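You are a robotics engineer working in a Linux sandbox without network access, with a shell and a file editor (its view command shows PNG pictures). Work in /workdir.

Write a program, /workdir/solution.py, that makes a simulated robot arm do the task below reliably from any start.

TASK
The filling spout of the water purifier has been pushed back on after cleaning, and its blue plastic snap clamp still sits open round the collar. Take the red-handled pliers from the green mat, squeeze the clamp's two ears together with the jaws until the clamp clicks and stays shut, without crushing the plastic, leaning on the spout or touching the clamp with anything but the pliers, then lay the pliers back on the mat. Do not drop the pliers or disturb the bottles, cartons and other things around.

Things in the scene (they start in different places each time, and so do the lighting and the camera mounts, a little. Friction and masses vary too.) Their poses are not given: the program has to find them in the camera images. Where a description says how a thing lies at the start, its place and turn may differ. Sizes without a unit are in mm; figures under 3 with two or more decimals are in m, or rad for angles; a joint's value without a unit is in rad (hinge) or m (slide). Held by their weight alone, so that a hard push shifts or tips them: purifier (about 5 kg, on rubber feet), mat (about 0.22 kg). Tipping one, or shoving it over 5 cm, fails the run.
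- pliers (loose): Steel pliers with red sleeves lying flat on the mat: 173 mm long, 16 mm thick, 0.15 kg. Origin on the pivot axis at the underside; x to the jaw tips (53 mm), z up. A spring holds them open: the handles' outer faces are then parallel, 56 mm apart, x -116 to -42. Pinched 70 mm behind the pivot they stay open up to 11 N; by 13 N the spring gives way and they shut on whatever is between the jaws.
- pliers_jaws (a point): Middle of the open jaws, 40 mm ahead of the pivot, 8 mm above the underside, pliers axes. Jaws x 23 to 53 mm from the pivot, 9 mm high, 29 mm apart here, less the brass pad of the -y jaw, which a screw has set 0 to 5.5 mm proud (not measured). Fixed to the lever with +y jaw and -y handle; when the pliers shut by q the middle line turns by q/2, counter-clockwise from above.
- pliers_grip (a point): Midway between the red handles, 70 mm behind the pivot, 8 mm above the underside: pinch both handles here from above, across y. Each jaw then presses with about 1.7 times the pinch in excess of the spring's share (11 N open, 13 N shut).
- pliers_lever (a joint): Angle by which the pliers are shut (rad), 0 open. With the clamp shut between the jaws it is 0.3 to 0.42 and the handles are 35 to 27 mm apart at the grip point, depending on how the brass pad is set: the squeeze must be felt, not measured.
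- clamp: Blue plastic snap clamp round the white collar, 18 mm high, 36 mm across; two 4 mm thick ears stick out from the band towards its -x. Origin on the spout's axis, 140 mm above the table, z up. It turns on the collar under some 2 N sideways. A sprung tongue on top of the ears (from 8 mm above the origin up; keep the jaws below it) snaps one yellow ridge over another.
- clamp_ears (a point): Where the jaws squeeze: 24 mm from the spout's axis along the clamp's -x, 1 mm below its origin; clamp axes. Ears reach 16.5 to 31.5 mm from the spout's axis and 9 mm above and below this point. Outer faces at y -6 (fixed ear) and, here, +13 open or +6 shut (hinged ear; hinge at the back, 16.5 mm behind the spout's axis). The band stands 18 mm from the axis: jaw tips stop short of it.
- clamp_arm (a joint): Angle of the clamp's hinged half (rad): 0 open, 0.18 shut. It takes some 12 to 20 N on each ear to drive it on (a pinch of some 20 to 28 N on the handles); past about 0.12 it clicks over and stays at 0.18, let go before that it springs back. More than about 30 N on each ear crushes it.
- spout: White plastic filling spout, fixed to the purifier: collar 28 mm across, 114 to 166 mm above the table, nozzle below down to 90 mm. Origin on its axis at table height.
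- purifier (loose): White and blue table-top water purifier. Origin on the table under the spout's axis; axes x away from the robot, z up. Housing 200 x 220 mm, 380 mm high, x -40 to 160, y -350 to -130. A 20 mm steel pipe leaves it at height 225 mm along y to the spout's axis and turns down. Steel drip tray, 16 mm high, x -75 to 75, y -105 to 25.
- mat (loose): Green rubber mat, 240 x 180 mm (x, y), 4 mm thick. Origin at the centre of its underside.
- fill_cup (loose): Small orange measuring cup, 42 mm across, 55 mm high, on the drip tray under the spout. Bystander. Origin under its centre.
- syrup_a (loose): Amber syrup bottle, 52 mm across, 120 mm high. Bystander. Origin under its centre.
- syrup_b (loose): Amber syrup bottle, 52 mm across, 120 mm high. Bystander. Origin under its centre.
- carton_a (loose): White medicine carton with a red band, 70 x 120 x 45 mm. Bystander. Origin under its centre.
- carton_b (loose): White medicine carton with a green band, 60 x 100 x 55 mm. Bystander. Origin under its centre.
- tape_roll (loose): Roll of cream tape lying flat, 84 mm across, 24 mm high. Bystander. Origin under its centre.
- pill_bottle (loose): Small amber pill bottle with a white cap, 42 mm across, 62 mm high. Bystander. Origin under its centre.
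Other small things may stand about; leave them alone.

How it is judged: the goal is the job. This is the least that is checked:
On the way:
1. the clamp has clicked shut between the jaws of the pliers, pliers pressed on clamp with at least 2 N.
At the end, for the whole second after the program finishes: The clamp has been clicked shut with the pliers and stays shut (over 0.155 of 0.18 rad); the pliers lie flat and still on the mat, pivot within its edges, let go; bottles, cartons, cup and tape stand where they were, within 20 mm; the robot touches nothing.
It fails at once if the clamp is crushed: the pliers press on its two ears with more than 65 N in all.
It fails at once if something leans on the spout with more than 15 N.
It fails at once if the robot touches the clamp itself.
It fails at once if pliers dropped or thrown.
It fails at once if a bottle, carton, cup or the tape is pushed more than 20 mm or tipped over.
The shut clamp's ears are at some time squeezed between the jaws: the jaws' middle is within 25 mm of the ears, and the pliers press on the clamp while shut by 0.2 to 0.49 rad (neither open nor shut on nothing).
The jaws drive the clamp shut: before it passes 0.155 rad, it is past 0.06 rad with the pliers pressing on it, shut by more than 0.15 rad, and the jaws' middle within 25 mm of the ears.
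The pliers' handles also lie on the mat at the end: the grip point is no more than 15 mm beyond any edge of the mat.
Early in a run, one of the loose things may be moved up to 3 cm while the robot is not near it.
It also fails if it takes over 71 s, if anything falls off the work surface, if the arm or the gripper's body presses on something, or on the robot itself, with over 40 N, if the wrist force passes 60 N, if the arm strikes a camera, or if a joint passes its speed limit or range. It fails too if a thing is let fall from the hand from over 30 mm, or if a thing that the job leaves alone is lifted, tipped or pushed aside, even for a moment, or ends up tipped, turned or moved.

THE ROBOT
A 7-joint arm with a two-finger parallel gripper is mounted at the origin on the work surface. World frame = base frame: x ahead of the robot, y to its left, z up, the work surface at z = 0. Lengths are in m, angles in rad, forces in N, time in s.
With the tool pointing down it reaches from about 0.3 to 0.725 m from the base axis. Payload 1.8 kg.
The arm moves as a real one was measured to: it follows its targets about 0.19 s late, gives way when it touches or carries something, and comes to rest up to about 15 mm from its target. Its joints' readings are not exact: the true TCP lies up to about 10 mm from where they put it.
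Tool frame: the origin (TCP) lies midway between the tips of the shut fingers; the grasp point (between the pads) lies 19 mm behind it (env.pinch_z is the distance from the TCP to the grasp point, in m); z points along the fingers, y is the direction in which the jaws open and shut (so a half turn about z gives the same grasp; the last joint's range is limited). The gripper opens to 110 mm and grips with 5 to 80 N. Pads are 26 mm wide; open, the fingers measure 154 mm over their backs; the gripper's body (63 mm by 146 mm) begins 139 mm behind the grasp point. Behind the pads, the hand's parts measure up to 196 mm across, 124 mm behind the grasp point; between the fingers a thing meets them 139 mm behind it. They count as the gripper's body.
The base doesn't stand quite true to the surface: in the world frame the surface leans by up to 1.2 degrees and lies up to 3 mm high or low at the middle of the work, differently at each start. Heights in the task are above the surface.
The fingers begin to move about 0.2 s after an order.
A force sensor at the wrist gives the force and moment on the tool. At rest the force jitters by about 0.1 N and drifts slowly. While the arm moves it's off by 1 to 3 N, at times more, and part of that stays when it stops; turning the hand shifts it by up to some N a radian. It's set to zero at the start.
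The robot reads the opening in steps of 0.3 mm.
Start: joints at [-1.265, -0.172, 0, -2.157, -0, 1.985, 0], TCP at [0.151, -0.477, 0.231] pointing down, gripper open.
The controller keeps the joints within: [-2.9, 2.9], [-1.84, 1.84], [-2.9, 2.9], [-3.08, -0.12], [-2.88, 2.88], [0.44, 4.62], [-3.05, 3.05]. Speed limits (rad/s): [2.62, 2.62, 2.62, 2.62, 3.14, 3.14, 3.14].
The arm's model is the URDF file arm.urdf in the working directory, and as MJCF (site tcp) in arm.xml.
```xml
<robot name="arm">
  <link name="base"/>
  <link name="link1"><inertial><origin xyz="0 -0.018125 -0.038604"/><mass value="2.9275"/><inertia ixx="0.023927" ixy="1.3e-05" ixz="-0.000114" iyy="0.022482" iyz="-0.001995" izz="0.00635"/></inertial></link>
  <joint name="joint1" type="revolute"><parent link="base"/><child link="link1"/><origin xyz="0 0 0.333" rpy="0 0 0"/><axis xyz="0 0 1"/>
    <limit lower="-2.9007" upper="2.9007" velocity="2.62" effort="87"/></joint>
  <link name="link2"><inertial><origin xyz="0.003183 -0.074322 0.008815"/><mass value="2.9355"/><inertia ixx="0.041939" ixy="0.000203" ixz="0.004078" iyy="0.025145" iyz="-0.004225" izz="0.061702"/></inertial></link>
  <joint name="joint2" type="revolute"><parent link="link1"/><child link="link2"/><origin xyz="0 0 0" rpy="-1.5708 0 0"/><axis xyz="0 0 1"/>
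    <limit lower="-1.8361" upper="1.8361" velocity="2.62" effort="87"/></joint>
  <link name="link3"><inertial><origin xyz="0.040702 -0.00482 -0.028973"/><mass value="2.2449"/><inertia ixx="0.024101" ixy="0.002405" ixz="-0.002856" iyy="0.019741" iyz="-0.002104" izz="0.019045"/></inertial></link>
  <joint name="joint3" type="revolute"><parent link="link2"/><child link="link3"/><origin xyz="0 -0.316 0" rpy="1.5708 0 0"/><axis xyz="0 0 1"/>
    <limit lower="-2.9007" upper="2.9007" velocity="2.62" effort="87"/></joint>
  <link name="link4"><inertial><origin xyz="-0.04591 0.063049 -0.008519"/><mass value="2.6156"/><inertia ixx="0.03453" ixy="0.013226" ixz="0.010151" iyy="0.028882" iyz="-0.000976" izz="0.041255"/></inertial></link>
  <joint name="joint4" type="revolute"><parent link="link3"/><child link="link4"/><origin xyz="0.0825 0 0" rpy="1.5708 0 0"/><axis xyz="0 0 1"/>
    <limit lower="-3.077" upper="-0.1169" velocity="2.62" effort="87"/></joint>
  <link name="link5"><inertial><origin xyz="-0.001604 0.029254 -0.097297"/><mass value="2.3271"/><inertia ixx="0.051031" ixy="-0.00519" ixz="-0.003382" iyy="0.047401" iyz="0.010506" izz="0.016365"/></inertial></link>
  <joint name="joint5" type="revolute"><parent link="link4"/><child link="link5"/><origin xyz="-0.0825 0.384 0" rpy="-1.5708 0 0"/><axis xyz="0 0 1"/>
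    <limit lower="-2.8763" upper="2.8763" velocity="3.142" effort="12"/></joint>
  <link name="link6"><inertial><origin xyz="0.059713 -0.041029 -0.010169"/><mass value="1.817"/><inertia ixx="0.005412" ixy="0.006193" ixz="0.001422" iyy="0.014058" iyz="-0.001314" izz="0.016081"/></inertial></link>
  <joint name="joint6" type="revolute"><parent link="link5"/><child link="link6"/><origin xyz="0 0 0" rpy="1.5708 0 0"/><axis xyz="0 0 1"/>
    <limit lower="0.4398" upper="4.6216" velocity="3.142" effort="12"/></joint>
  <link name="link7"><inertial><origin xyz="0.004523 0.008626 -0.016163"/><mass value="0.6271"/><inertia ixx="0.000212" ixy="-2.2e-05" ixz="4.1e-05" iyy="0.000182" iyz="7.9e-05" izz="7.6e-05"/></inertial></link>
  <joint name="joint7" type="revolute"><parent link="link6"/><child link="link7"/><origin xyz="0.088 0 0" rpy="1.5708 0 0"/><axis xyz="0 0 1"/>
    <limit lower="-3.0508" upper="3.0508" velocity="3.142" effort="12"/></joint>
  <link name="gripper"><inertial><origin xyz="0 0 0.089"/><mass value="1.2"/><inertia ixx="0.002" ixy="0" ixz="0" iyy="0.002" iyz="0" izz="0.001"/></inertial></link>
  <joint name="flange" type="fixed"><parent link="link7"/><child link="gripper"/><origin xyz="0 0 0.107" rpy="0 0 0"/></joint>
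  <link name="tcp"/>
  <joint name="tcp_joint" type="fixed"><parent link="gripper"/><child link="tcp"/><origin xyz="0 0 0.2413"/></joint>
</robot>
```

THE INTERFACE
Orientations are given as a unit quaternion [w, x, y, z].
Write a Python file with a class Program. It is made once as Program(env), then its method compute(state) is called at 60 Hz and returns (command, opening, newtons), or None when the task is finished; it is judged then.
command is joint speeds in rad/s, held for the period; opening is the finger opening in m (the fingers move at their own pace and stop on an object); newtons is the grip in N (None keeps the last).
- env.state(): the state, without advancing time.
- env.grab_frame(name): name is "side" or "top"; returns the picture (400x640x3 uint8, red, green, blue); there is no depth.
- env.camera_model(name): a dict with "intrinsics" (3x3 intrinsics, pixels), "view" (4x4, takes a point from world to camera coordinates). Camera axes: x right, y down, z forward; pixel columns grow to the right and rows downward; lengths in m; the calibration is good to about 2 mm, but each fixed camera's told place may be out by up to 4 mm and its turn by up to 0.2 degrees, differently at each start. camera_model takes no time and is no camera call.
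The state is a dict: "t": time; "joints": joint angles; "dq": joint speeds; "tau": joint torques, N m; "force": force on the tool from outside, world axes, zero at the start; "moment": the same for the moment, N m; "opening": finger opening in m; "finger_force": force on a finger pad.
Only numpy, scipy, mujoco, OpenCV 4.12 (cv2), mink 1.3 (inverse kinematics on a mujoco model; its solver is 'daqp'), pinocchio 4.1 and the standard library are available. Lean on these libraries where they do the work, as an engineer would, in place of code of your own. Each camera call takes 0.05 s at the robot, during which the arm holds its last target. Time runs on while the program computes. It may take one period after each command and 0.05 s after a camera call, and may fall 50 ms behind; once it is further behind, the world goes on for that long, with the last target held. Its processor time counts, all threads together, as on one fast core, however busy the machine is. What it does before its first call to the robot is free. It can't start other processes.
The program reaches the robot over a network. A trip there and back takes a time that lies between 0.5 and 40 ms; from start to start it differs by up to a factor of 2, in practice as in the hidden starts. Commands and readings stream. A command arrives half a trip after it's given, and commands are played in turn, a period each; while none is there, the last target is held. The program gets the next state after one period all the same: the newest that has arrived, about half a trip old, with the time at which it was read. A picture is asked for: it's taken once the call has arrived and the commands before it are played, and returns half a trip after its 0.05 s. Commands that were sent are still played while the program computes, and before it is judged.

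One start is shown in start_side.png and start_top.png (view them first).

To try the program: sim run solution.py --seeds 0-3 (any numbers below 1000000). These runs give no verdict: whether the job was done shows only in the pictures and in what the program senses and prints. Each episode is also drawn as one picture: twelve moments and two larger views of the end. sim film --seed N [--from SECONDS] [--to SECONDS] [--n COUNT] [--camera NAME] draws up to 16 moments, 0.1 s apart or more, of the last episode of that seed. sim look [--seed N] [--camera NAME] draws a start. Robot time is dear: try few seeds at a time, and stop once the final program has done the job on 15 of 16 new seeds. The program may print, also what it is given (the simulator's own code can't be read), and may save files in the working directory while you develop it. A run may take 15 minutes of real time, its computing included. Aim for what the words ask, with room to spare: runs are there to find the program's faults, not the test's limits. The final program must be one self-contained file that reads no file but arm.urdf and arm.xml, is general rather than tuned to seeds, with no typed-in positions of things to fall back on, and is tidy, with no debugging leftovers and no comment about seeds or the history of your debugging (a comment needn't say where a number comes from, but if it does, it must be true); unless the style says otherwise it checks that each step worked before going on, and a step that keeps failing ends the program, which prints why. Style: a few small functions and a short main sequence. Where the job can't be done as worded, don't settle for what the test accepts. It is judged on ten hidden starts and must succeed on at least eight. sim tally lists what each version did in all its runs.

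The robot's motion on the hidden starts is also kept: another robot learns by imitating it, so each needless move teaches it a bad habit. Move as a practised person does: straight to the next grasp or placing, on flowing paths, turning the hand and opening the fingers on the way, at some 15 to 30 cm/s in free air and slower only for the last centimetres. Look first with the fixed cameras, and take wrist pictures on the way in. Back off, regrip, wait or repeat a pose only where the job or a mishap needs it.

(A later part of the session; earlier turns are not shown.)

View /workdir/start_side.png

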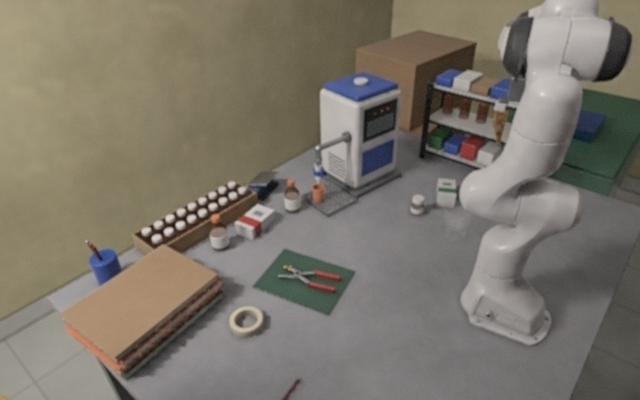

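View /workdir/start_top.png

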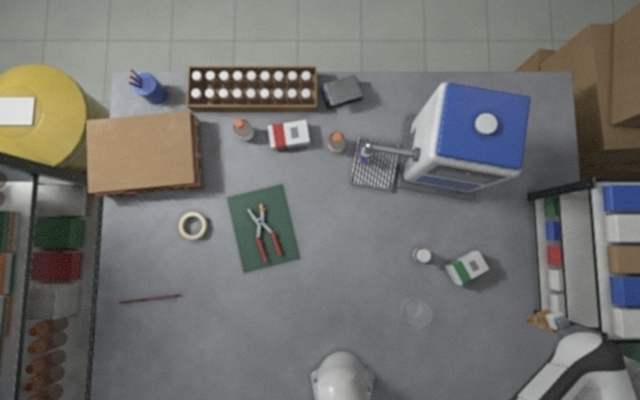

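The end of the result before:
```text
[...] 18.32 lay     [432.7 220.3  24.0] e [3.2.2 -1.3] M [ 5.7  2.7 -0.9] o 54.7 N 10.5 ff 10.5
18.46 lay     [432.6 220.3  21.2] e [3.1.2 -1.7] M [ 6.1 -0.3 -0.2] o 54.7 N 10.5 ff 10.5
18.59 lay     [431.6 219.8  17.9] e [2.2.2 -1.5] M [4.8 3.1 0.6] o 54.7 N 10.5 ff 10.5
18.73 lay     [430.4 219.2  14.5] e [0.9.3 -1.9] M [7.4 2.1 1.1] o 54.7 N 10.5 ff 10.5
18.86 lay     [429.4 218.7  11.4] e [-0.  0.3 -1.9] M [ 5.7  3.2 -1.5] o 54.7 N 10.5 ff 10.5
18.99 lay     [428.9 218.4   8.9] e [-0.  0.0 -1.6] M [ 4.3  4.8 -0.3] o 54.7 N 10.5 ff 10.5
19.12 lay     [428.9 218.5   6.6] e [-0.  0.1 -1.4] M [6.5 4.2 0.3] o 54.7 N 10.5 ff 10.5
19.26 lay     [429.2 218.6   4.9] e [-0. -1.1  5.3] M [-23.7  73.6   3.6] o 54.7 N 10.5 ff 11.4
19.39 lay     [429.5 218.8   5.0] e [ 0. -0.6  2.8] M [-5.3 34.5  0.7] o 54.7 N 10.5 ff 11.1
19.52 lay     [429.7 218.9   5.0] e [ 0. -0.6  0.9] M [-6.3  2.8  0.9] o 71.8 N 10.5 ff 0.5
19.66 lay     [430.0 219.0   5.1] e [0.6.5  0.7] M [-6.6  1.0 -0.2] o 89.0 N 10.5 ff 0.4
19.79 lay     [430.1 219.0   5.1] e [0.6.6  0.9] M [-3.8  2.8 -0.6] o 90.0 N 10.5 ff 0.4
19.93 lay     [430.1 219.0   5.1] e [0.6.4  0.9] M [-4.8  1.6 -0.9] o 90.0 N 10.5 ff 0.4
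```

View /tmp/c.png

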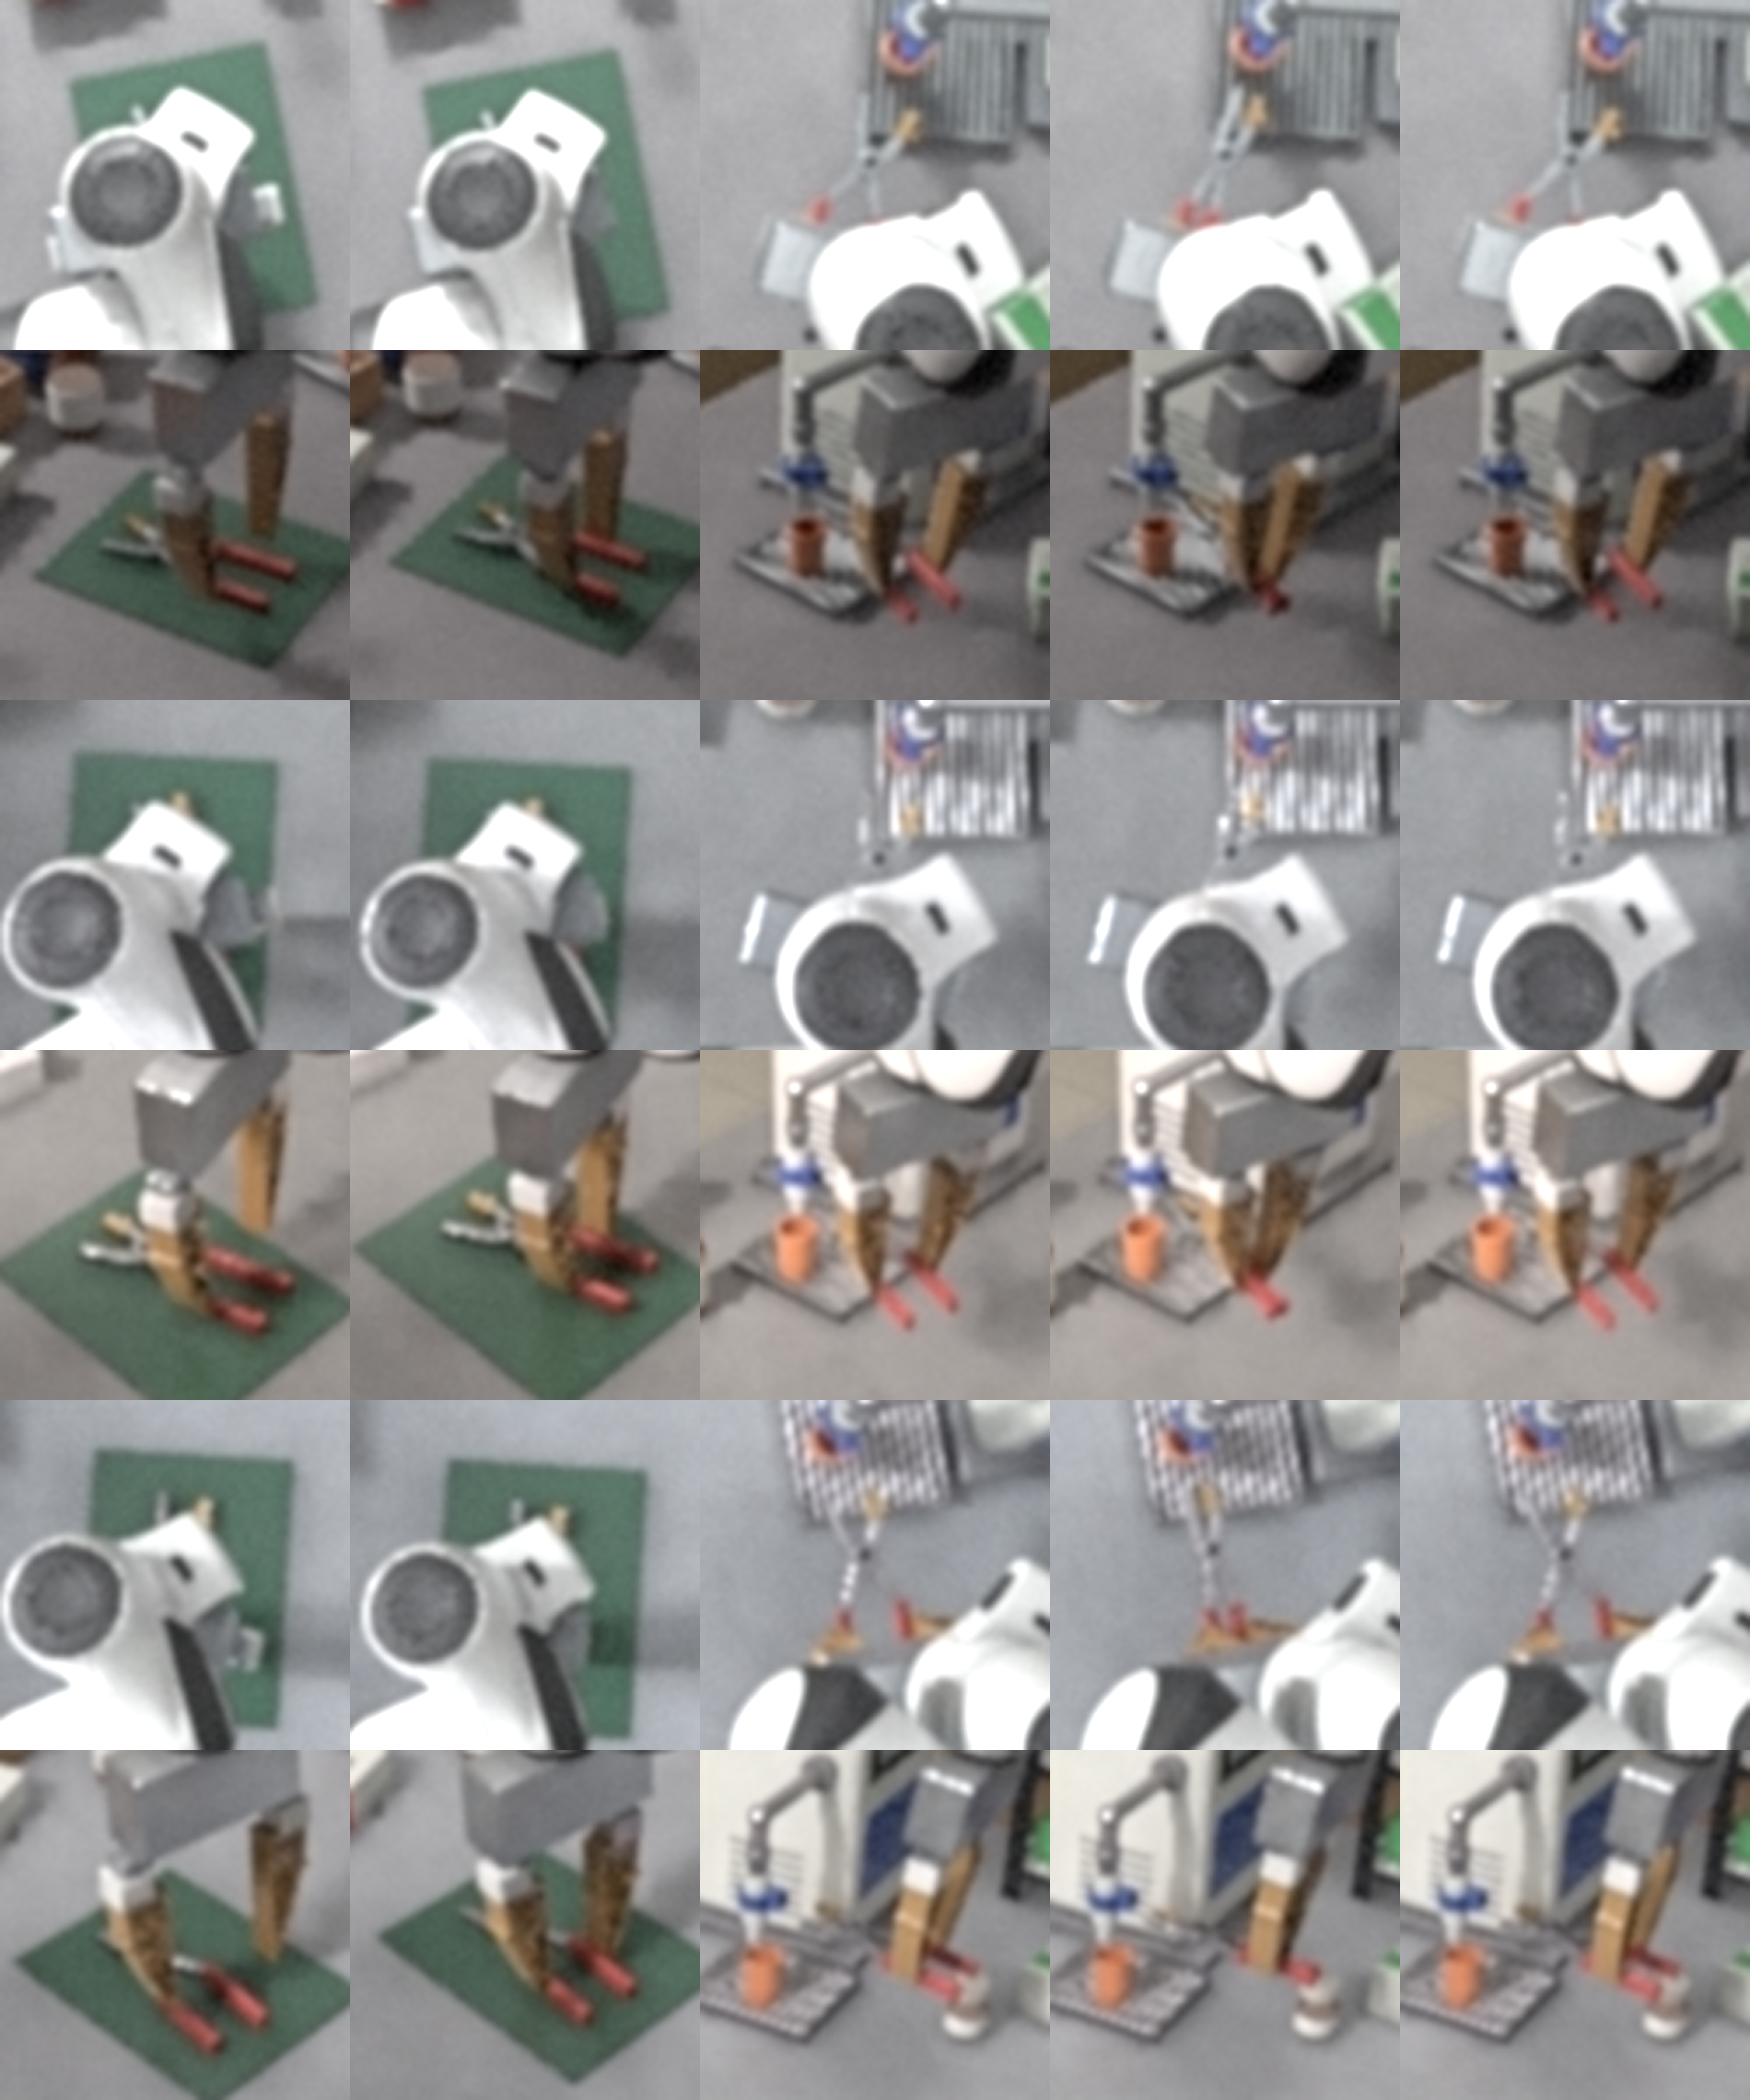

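```bash
cd /workdir; cat > idn.py <<'E'
import pickle,numpy as np,cv2,mujoco
from scipy.signal import savgol_filter as sg
np.set_printoptions(suppress=True,linewidth=200,precision=4)
m=mujoco.MjModel.from_xml_path('arm.xml'); dd=mujoco.MjData(m)
R=[]
for r in ('a0','a1','b1','b2','b3'):
    log,pics=pickle.load(open(f'data/{r}.pkl','rb'))
    t=np.array([l['t'] for l in log]); t[0]=t[1]-1/60; tt=np.arange(t[0],t[-1],1/60)
    g=lambda k:np.array([np.interp(tt,t,x) for x in np.array([l[k] for l in log]).T]).T
    q,c,F=g('joints'),g('cmd'),g('force'); Jz=[]
    held=np.interp(tt,t,[l['opening']<.06 and l['fk'][2,3]>.02 for l in log]); ok=np.interp(tt,t,[l['fk'][2,3] for l in log])>.03
    for x in q:
        dd.qpos=x; mujoco.mj_forward(m,dd); J=np.zeros((3,7)); mujoco.mj_jacSite(m,dd,J,None,0); Jz.append(J[2])
    R.append((q,c,sg(q,9,3,1,1/60,axis=0),sg(q,13,3,2,1/60,axis=0),np.array(Jz)*held[:,None]*1.5,ok))
    a=[np.float32(pics[k][0][0][0]).mean(2) for k in ('start','hover','reopen')]
    cv2.imwrite(f'/tmp/d{r}.png',np.hstack([128+a[1]-a[0],128+a[2]-a[0]]).clip(0,255).astype('u1'))
cv2.imwrite('/tmp/d.png',np.vstack([cv2.imread(f'/tmp/d{r}.png') for r in ('a0','b1','b2','b3')]))
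for j in range(7):
    best=[]
    for d in range(0,10):
      for w in (.002,.005,.015,.04):
        X=[];Y=[]
        for q,c,v,a,Jz,ok in R:
            e=np.roll(c[:,j],d)-q[:,j]; k=ok&(abs(v[:,j])>.004); k[:12]=0
            X.append(np.c_[v[:,j],np.tanh(v[:,j]/w),a[:,j],Jz[:,j],np.ones(len(q))][k]);Y.append(e[k])
        X=np.vstack(X);Y=np.hstack(Y);b=np.linalg.lstsq(X,Y,rcond=None)[0]; best.append((round((Y-X@b).std(),5),d,w,b))
    best.sort(key=lambda x:x[0]); print(j,*best[0]); print('   ',*[b for b in best if b[1]==3][0])
im=np.full((1400,1400,3),255,'u1'); q,c,v,a,Jz,ok=R[3]
for j in range(7):
    cv2.line(im,(0,100+200*j),(1400,100+200*j),(0,0,0))
    for y,col in (((np.roll(c[:,j],11)-q[:,j])*5000,(0,0,255)),(np.tanh(v[:,j]/.05)*80,(255,0,0))):
        cv2.polylines(im,[np.int32(np.c_[np.arange(len(y)),100+200*j-y.clip(-99,99)])],False,col)
cv2.imwrite('/tmp/c.png',im)
E
python idn.py
```

View /tmp/c.png

View /tmp/d.png

```text
0 0.0041 3 0.002 [0.1552 0.0117 0.0109 0.     0.0007]
    0.0041 3 0.002 [0.1552 0.0117 0.0109 0.     0.0007]
1 0.00688 6 0.002 [ 0.1804  0.0189  0.0138  0.0024 -0.0157]
    0.0072 3 0.002 [ 0.223   0.0199  0.0247  0.0031 -0.0149]
2 0.00996 9 0.002 [ 0.1452  0.0033  0.0248  0.0928 -0.0044]
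    0.01051 3 0.002 [ 0.2171  0.0028  0.033   0.0417 -0.0047]
3 0.00769 7 0.002 [ 0.1934  0.0137  0.0128 -0.005  -0.0002]
    0.00802 3 0.002 [ 0.2511  0.014   0.0269 -0.0039 -0.0006]
4 0.00387 8 0.002 [0.0884 0.028  0.0009 0.0161 0.0017]
    0.00401 3 0.002 [0.1639 0.0283 0.0103 0.0141 0.0018]
5 0.00815 0 0.002 [ 0.1896  0.0161  0.0186 -0.0248  0.0038]
    0.00825 3 0.002 [ 0.1465  0.0161  0.0118 -0.0207  0.0027]
6 0.00934 7 0.002 [ 0.0942  0.0201  0.0017 -0.     -0.0009]
    0.00949 3 0.002 [ 0.1591  0.0203  0.0104  0.     -0.0009]
```

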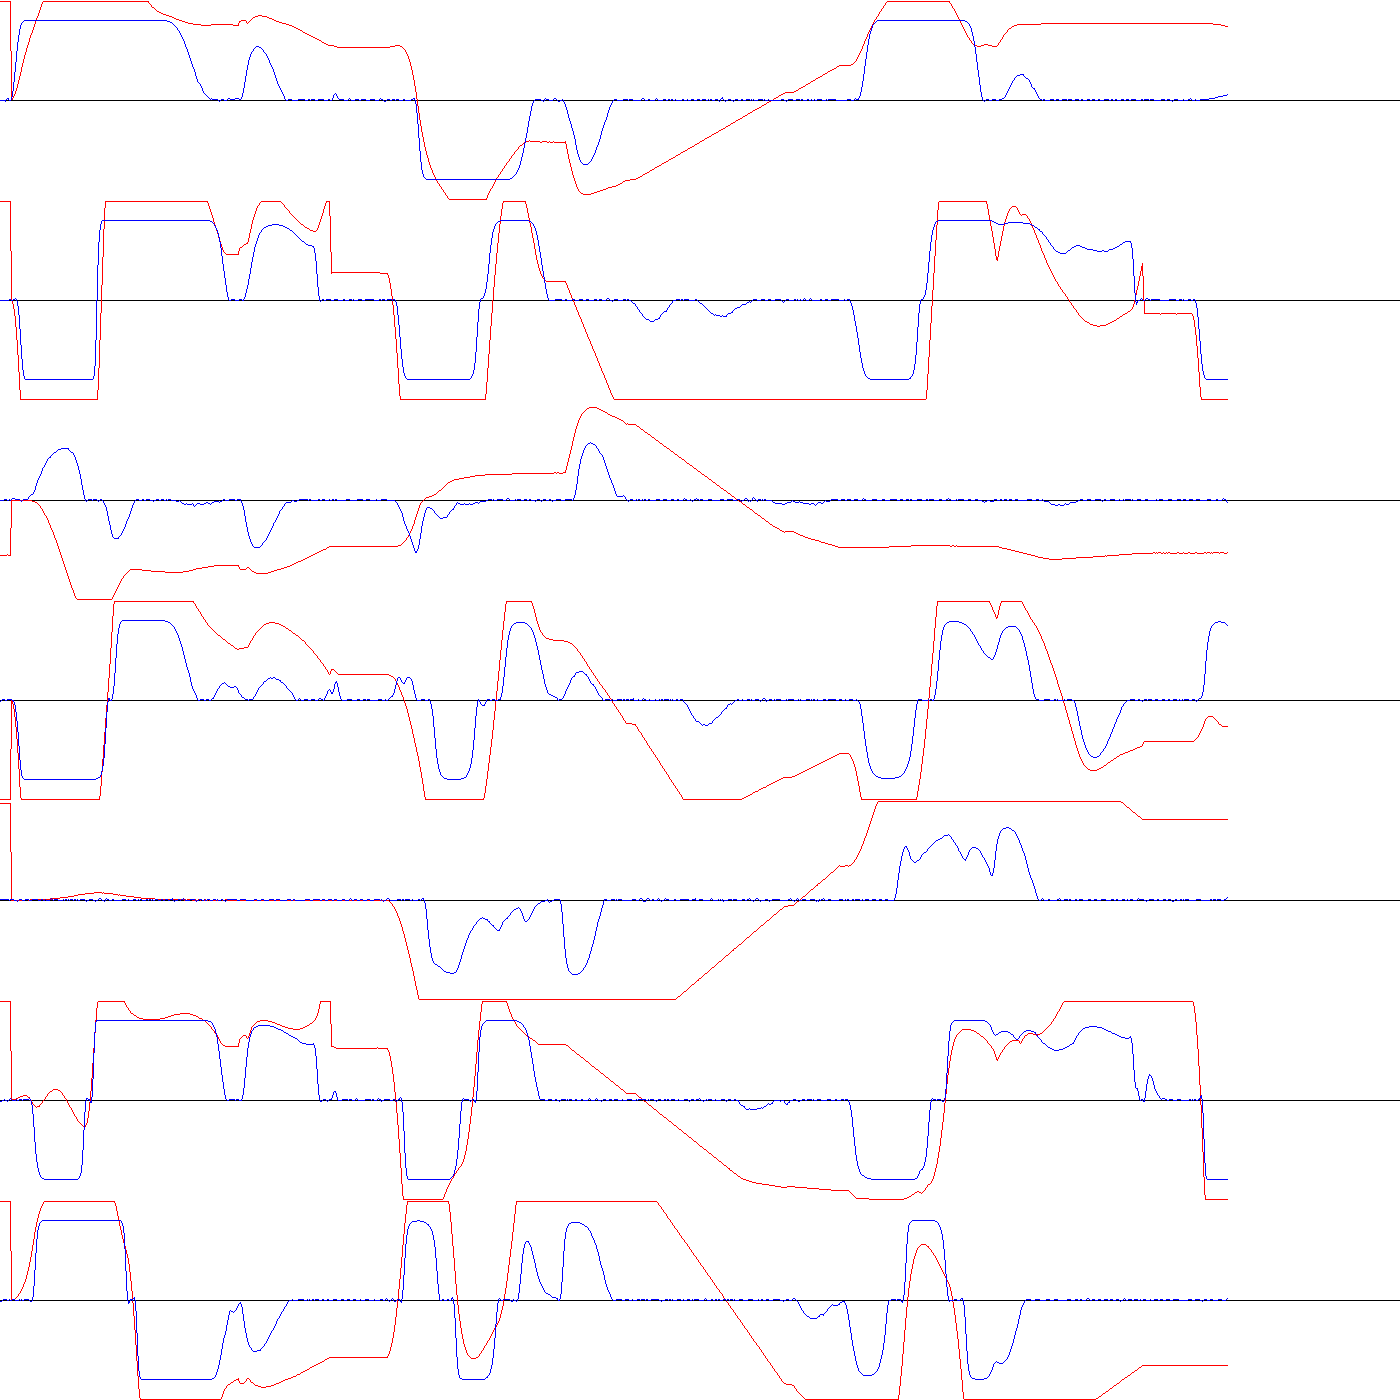

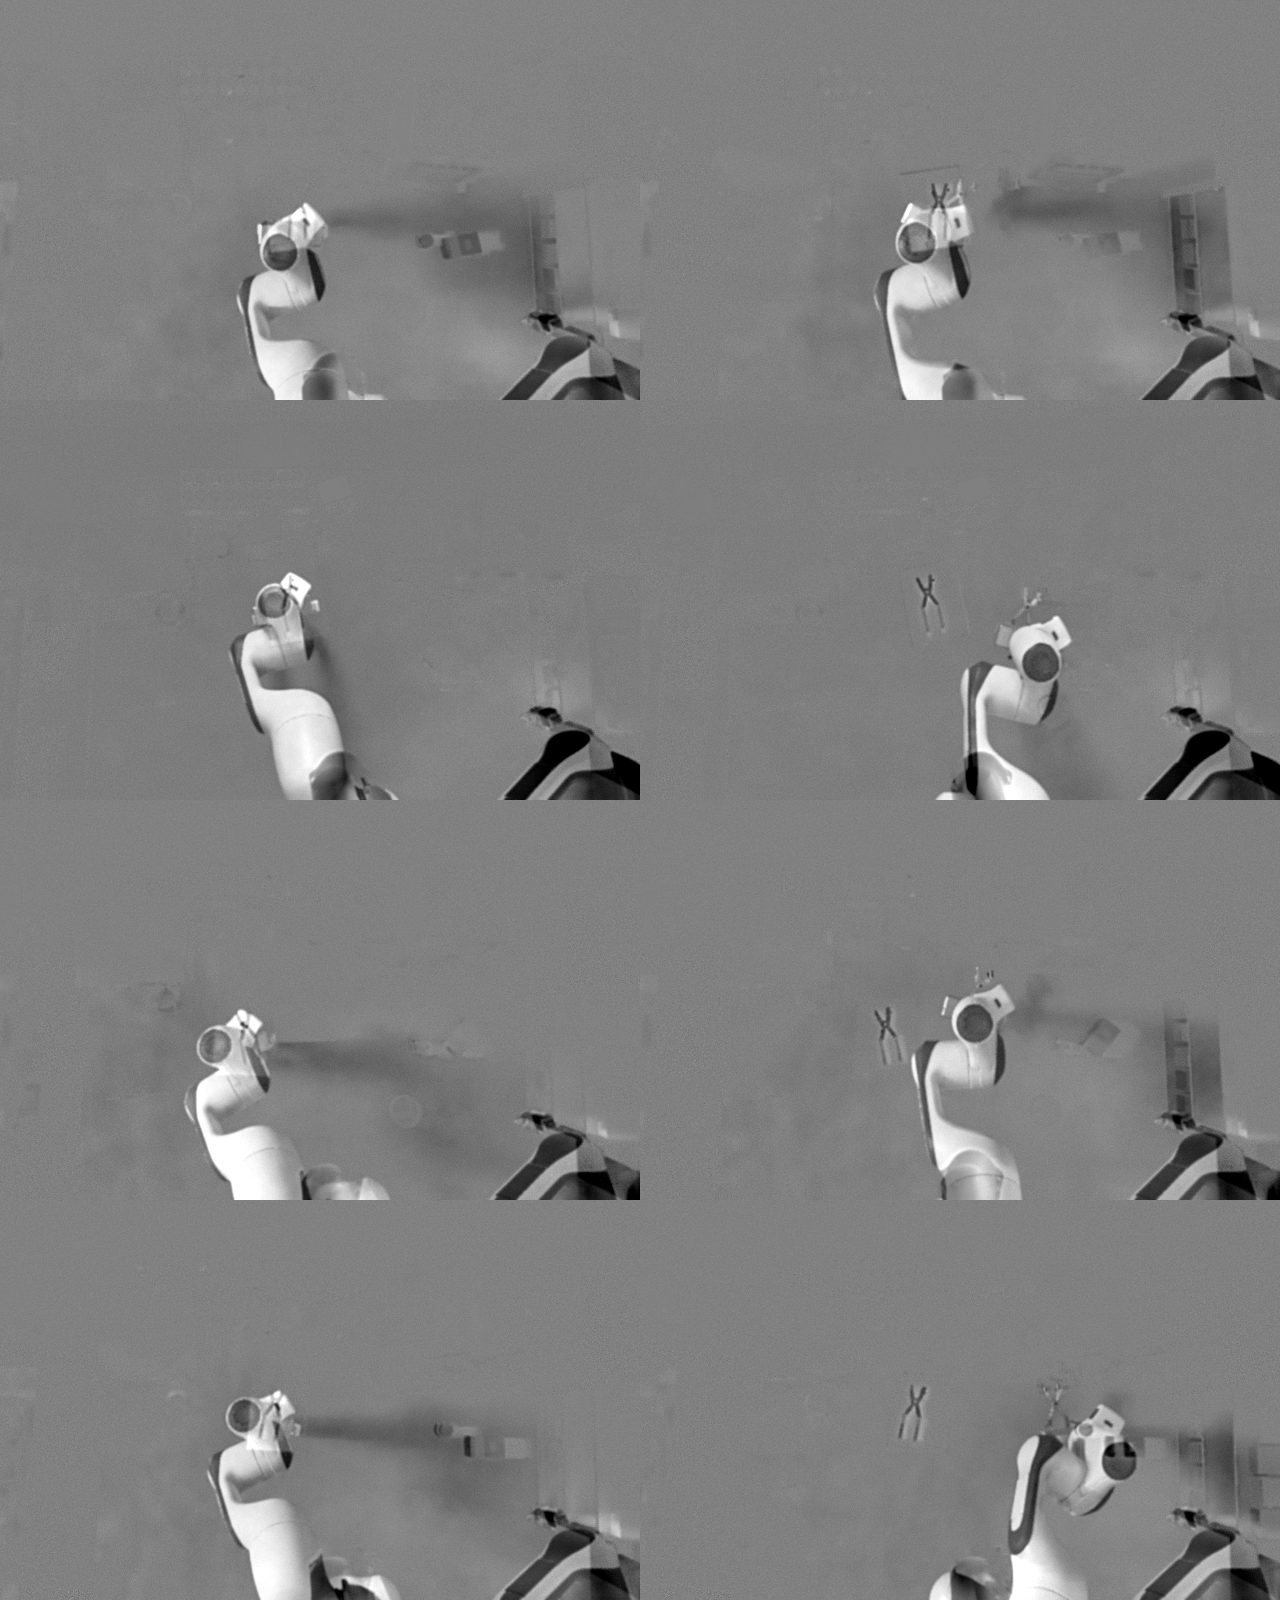

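```bash
cd /workdir; cat > idn2.py <<'E'
import pickle,numpy as np,cv2,mujoco
from scipy.signal import savgol_filter as sg
np.set_printoptions(suppress=True,linewidth=200,precision=2)
m=mujoco.MjModel.from_xml_path('arm.xml'); dd=mujoco.MjData(m)
R=[]
for r in ('a0','a1','b1','b2','b3'):
    log,pics=pickle.load(open(f'data/{r}.pkl','rb'))
    t=np.array([l['t'] for l in log]); t[0]=t[1]-1/60; tt=np.arange(t[0],t[-1],1/60)
    g=lambda k:np.array([np.interp(tt,t,x) for x in np.array([l[k] for l in log]).T]).T
    q,c,tau=g('joints'),g('cmd'),g('tau'); v=sg(q,9,3,1,1/60,axis=0);a=sg(q,13,3,2,1/60,axis=0);Js=[];ID=[];Z=[]
    held=np.interp(tt,t,[l['opening']<.06 and l['fk'][2,3]>.02 for l in log]); ok=np.interp(tt,t,[l['fk'][2,3] for l in log])>.05
    for i in range(len(q)):
        dd.qpos=q[i];dd.qvel=v[i];dd.qacc=a[i]; mujoco.mj_inverse(m,dd); J=np.zeros((6,7)); mujoco.mj_jacSite(m,dd,J[:3],J[3:],0); Js.append(J); ID.append(dd.qfrc_inverse+J[2]*held[i]*1.5);Z.append(dd.site_xmat[0][[2,5,8]].copy())
    ok[:15]=0
    R.append((q,c,v,np.array(Js),np.array(ID),tau,ok,np.array(Z)))
    print(r,[np.linalg.lstsq(np.c_[np.sign(v[:,j]),v[:,j],v[:,j]*0+1][k],(tau-ID)[k,j],rcond=None)[0] for j in range(7) for k in [ok&(abs(v[:,j])>.005)]])
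for off in (0,.12,.2413):
  for d in (1,2,3,4,5,6):
    X=[];Y=[]
    for q,c,v,J,ID,tau,ok,Z in R:
        J=J.copy(); J[:,:3]+=np.cross(J[:,3:],-off*Z[:,:,None],axis=1)
        e=np.roll(c,d,0)-q; cols=[]
        for x in (e,-v):
            cols+=[x*np.eye(7)[j] for j in range(7)]+[np.einsum('nij,nik,nk->nj',J[:,s],J[:,s],x) for s in (slice(0,3),slice(3,6))]
        cols+=[-np.sign(v)*np.eye(7)[j] for j in range(7)]
        k=ok[:,None]&(abs(v)>.005)
        X.append(np.stack(cols,-1)[k]);Y.append(ID[k])
    X=np.vstack(X);Y=np.hstack(Y);b=np.linalg.lstsq(X,Y,rcond=None)[0]; print(off,d,round((Y-X@b).std(),3),b[:9],b[9:18],b[18:])
E
python idn2.py
```

```text
a0 [array([ 0.76, -0.34, -0.24]), array([ 1.09, -0.67, -1.23]), array([ 0.45, -2.97, -0.33]), array([ 0.99, -0.77,  0.2 ]), array([ 1.21, -0.82,  0.05]), array([ 0.61, -0.06,  0.16]), array([ 0.4 , -0.  ,  0.01])]
a1 [array([ 0.77, -0.27, -0.07]), array([ 0.96,  0.06, -0.85]), array([ 0.59, -2.96,  0.02]), array([ 1.01, -0.13,  0.46]), array([ 1.22, -1.01,  0.07]), array([ 0.61, -0.02,  0.17]), array([0.41, 0.  , 0.01])]
b1 [array([ 0.77, -0.3 , -0.05]), array([ 0.98,  0.1 , -0.85]), array([0.45, 3.89, 0.04]), array([0.96, 0.01, 0.43]), array([ 0.58, -0.28, -0.58]), array([ 0.63, -0.15,  0.12]), array([0.4 , 0.02, 0.01])]
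b2 [array([ 0.78, -0.23, -0.27]), array([ 1.09, -0.58, -1.27]), array([ 0.27,  5.62, -0.4 ]), array([ 0.96, -0.53,  0.16]), array([1.19, 0.01, 0.05]), array([ 0.61, -0.01,  0.07]), array([0.4 , 0.02, 0.01])]
b3 [array([ 0.94, -0.45, -0.27]), array([ 0.96, -0.16, -1.54]), array([ 0.36, -7.  , -0.3 ]), array([ 0.94, -0.25,  0.03]), array([1.17, 0.04, 0.02]), array([0.62, 0.03, 0.02]), array([ 0.4 , -0.02,  0.01])]
0 1 8.291 [-580.15  218.89  171.01 -235.13  347.51  190.26   45.75 3126.83  272.21] [-122.46   54.21 -131.35  -31.49   63.22   32.49    9.31  603.87   55.93] [-0.63  5.31  5.74  3.1  15.86 10.28  4.48]
0 2 8.017 [-603.3   264.24  131.37 -238.96  353.41  272.63   61.2  3268.09  256.24] [-117.43   61.16 -147.22  -26.54   61.24   42.93   11.41  581.17   48.65] [-0.96  6.35  5.17  3.3  15.79 11.85  4.62]
0 3 7.744 [-619.03  315.62   94.28 -240.03  351.99  359.18   77.42 3392.62  238.67] [-110.23   68.19 -160.36  -20.64   57.55   51.41   13.11  550.42   41.6 ] [-1.25  7.48  4.61  3.49 15.48 13.45  4.74]
0 4 7.476 [-620.52  370.84   59.26 -238.6   343.61  441.94   92.42 3495.31  220.87] [-100.33   74.61 -170.86  -14.11   52.52   56.67   14.08  511.89   35.06] [-1.42  8.63  4.07  3.65 14.97 14.92  4.82]
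0 5 7.227 [-597.78  425.87   25.06 -236.19  329.26  512.8   104.02 3574.03  204.17] [ -87.27   79.45 -179.14   -7.58   46.67   57.89   14.1   466.83   29.23] [-1.34  9.7   3.53  3.76 14.3  16.15  4.84]
0 6 7.014 [-541.35  475.07  -10.06 -236.02  309.94  566.11  110.75 3632.07  189.46] [ -71.35   81.7  -185.84   -1.88   40.55   55.07   13.18  417.3    24.16] [-0.92 10.58  2.97  3.78 13.51 17.02  4.77]
0.12 1 8.161 [-737.81   77.56  122.72 -189.79  423.08  189.82   45.26 4275.74  327.48] [-157.74   23.87 -146.97  -24.7    75.49   32.61    9.24  849.08   66.14] [-1.87  4.9   5.88  5.   17.33  8.83  5.2 ]
0.12 2 7.841 [-770.19  112.73   49.74 -191.93  443.38  268.96   62.2  4524.62  312.28] [-152.36   30.63 -176.08  -19.93   75.31   42.77   11.64  829.63   58.07] [-2.28  5.91  4.95  5.39 17.61 10.3   5.38]
0.12 3 7.524 [-790.87  154.79  -23.49 -189.89  454.75  353.41   80.39 4748.07  294.99] [-143.82   37.94 -202.11  -13.85   72.84   51.19   13.66  797.37   50.13] [-2.61  7.02  4.    5.77 17.61 11.83  5.55]
0.12 4 7.216 [-792.08  202.14  -95.   -183.69  456.82  435.85   97.64 4939.49  276.87] [-131.63   45.19 -224.36   -6.78   68.3    56.64   14.93  752.43   42.6 ] [-2.77  8.16  3.05  6.12 17.35 13.28  5.68]
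0.12 5 6.927 [-763.41  251.34 -163.5  -174.65  450.25  508.96  111.32 5096.71  259.16] [-115.47   51.49 -242.56    0.69   62.16   58.35   15.15  696.15   35.7 ] [-2.64  9.26  2.12  6.44 16.85 14.53  5.73]
0.12 6 6.675 [-696.3   297.14 -228.75 -165.9   436.29  567.59  119.47 5223.95  242.82] [ -95.98   55.79 -256.88    7.67   54.98   56.24   14.28  630.94   29.53] [-2.1  10.2   1.22  6.67 16.17 15.49  5.67]
0.2413 1 8.318 [-834.48 -122.7    25.58  -49.1   480.4    94.55   35.51 5270.52  374.81] [-179.94  -15.87 -141.89    2.36   74.28   11.97    7.31 1059.76   73.77] [-2.86  4.3   5.07  6.89 18.85  4.98  5.63]
0.2413 2 7.959 [-874.04 -105.68  -85.91  -44.31  526.08  138.53   51.31 5662.65  362.1 ] [-174.84   -9.68 -185.21    6.24   77.33   18.15    9.68 1051.89   65.26] [-3.31  5.26  3.78  7.5  19.85  5.71  5.83]
0.2413 3 7.604 [-895.34  -79.79 -205.5   -35.41  562.54  188.3    68.75 6017.78  346.61] [-165.39   -2.05 -226.7    11.29   77.42   23.76   11.78 1025.38   56.71] [-3.62  6.32  2.37  8.09 20.55  6.5   6.01]
0.2413 4 7.256 [-890.94  -46.23 -326.58  -22.42  586.86  240.39   85.68 6332.08  329.16] [-151.38    6.42 -264.04   17.26   74.39   28.04   13.21  980.78   48.38] [-3.72  7.45  0.91  8.65 20.89  7.32  6.15]
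0.2413 5 6.924 [-852.49   -8.45 -442.95   -6.19  597.1   291.26   99.24 6609.68  310.61] [-132.98   14.76 -295.57   23.69   68.43   30.49   13.62  920.05   40.47] [-3.48  8.56 -0.5   9.17 20.84  8.09  6.18]
0.2413 6 6.623 [-775.87   28.13 -550.48   11.23  592.98  338.15  107.04 6860.53  291.85] [-111.44   21.86 -320.47   29.94   60.08   30.87   12.92  845.81   33.15] [-2.85  9.57 -1.82  9.65 20.39  8.79  6.09]
```

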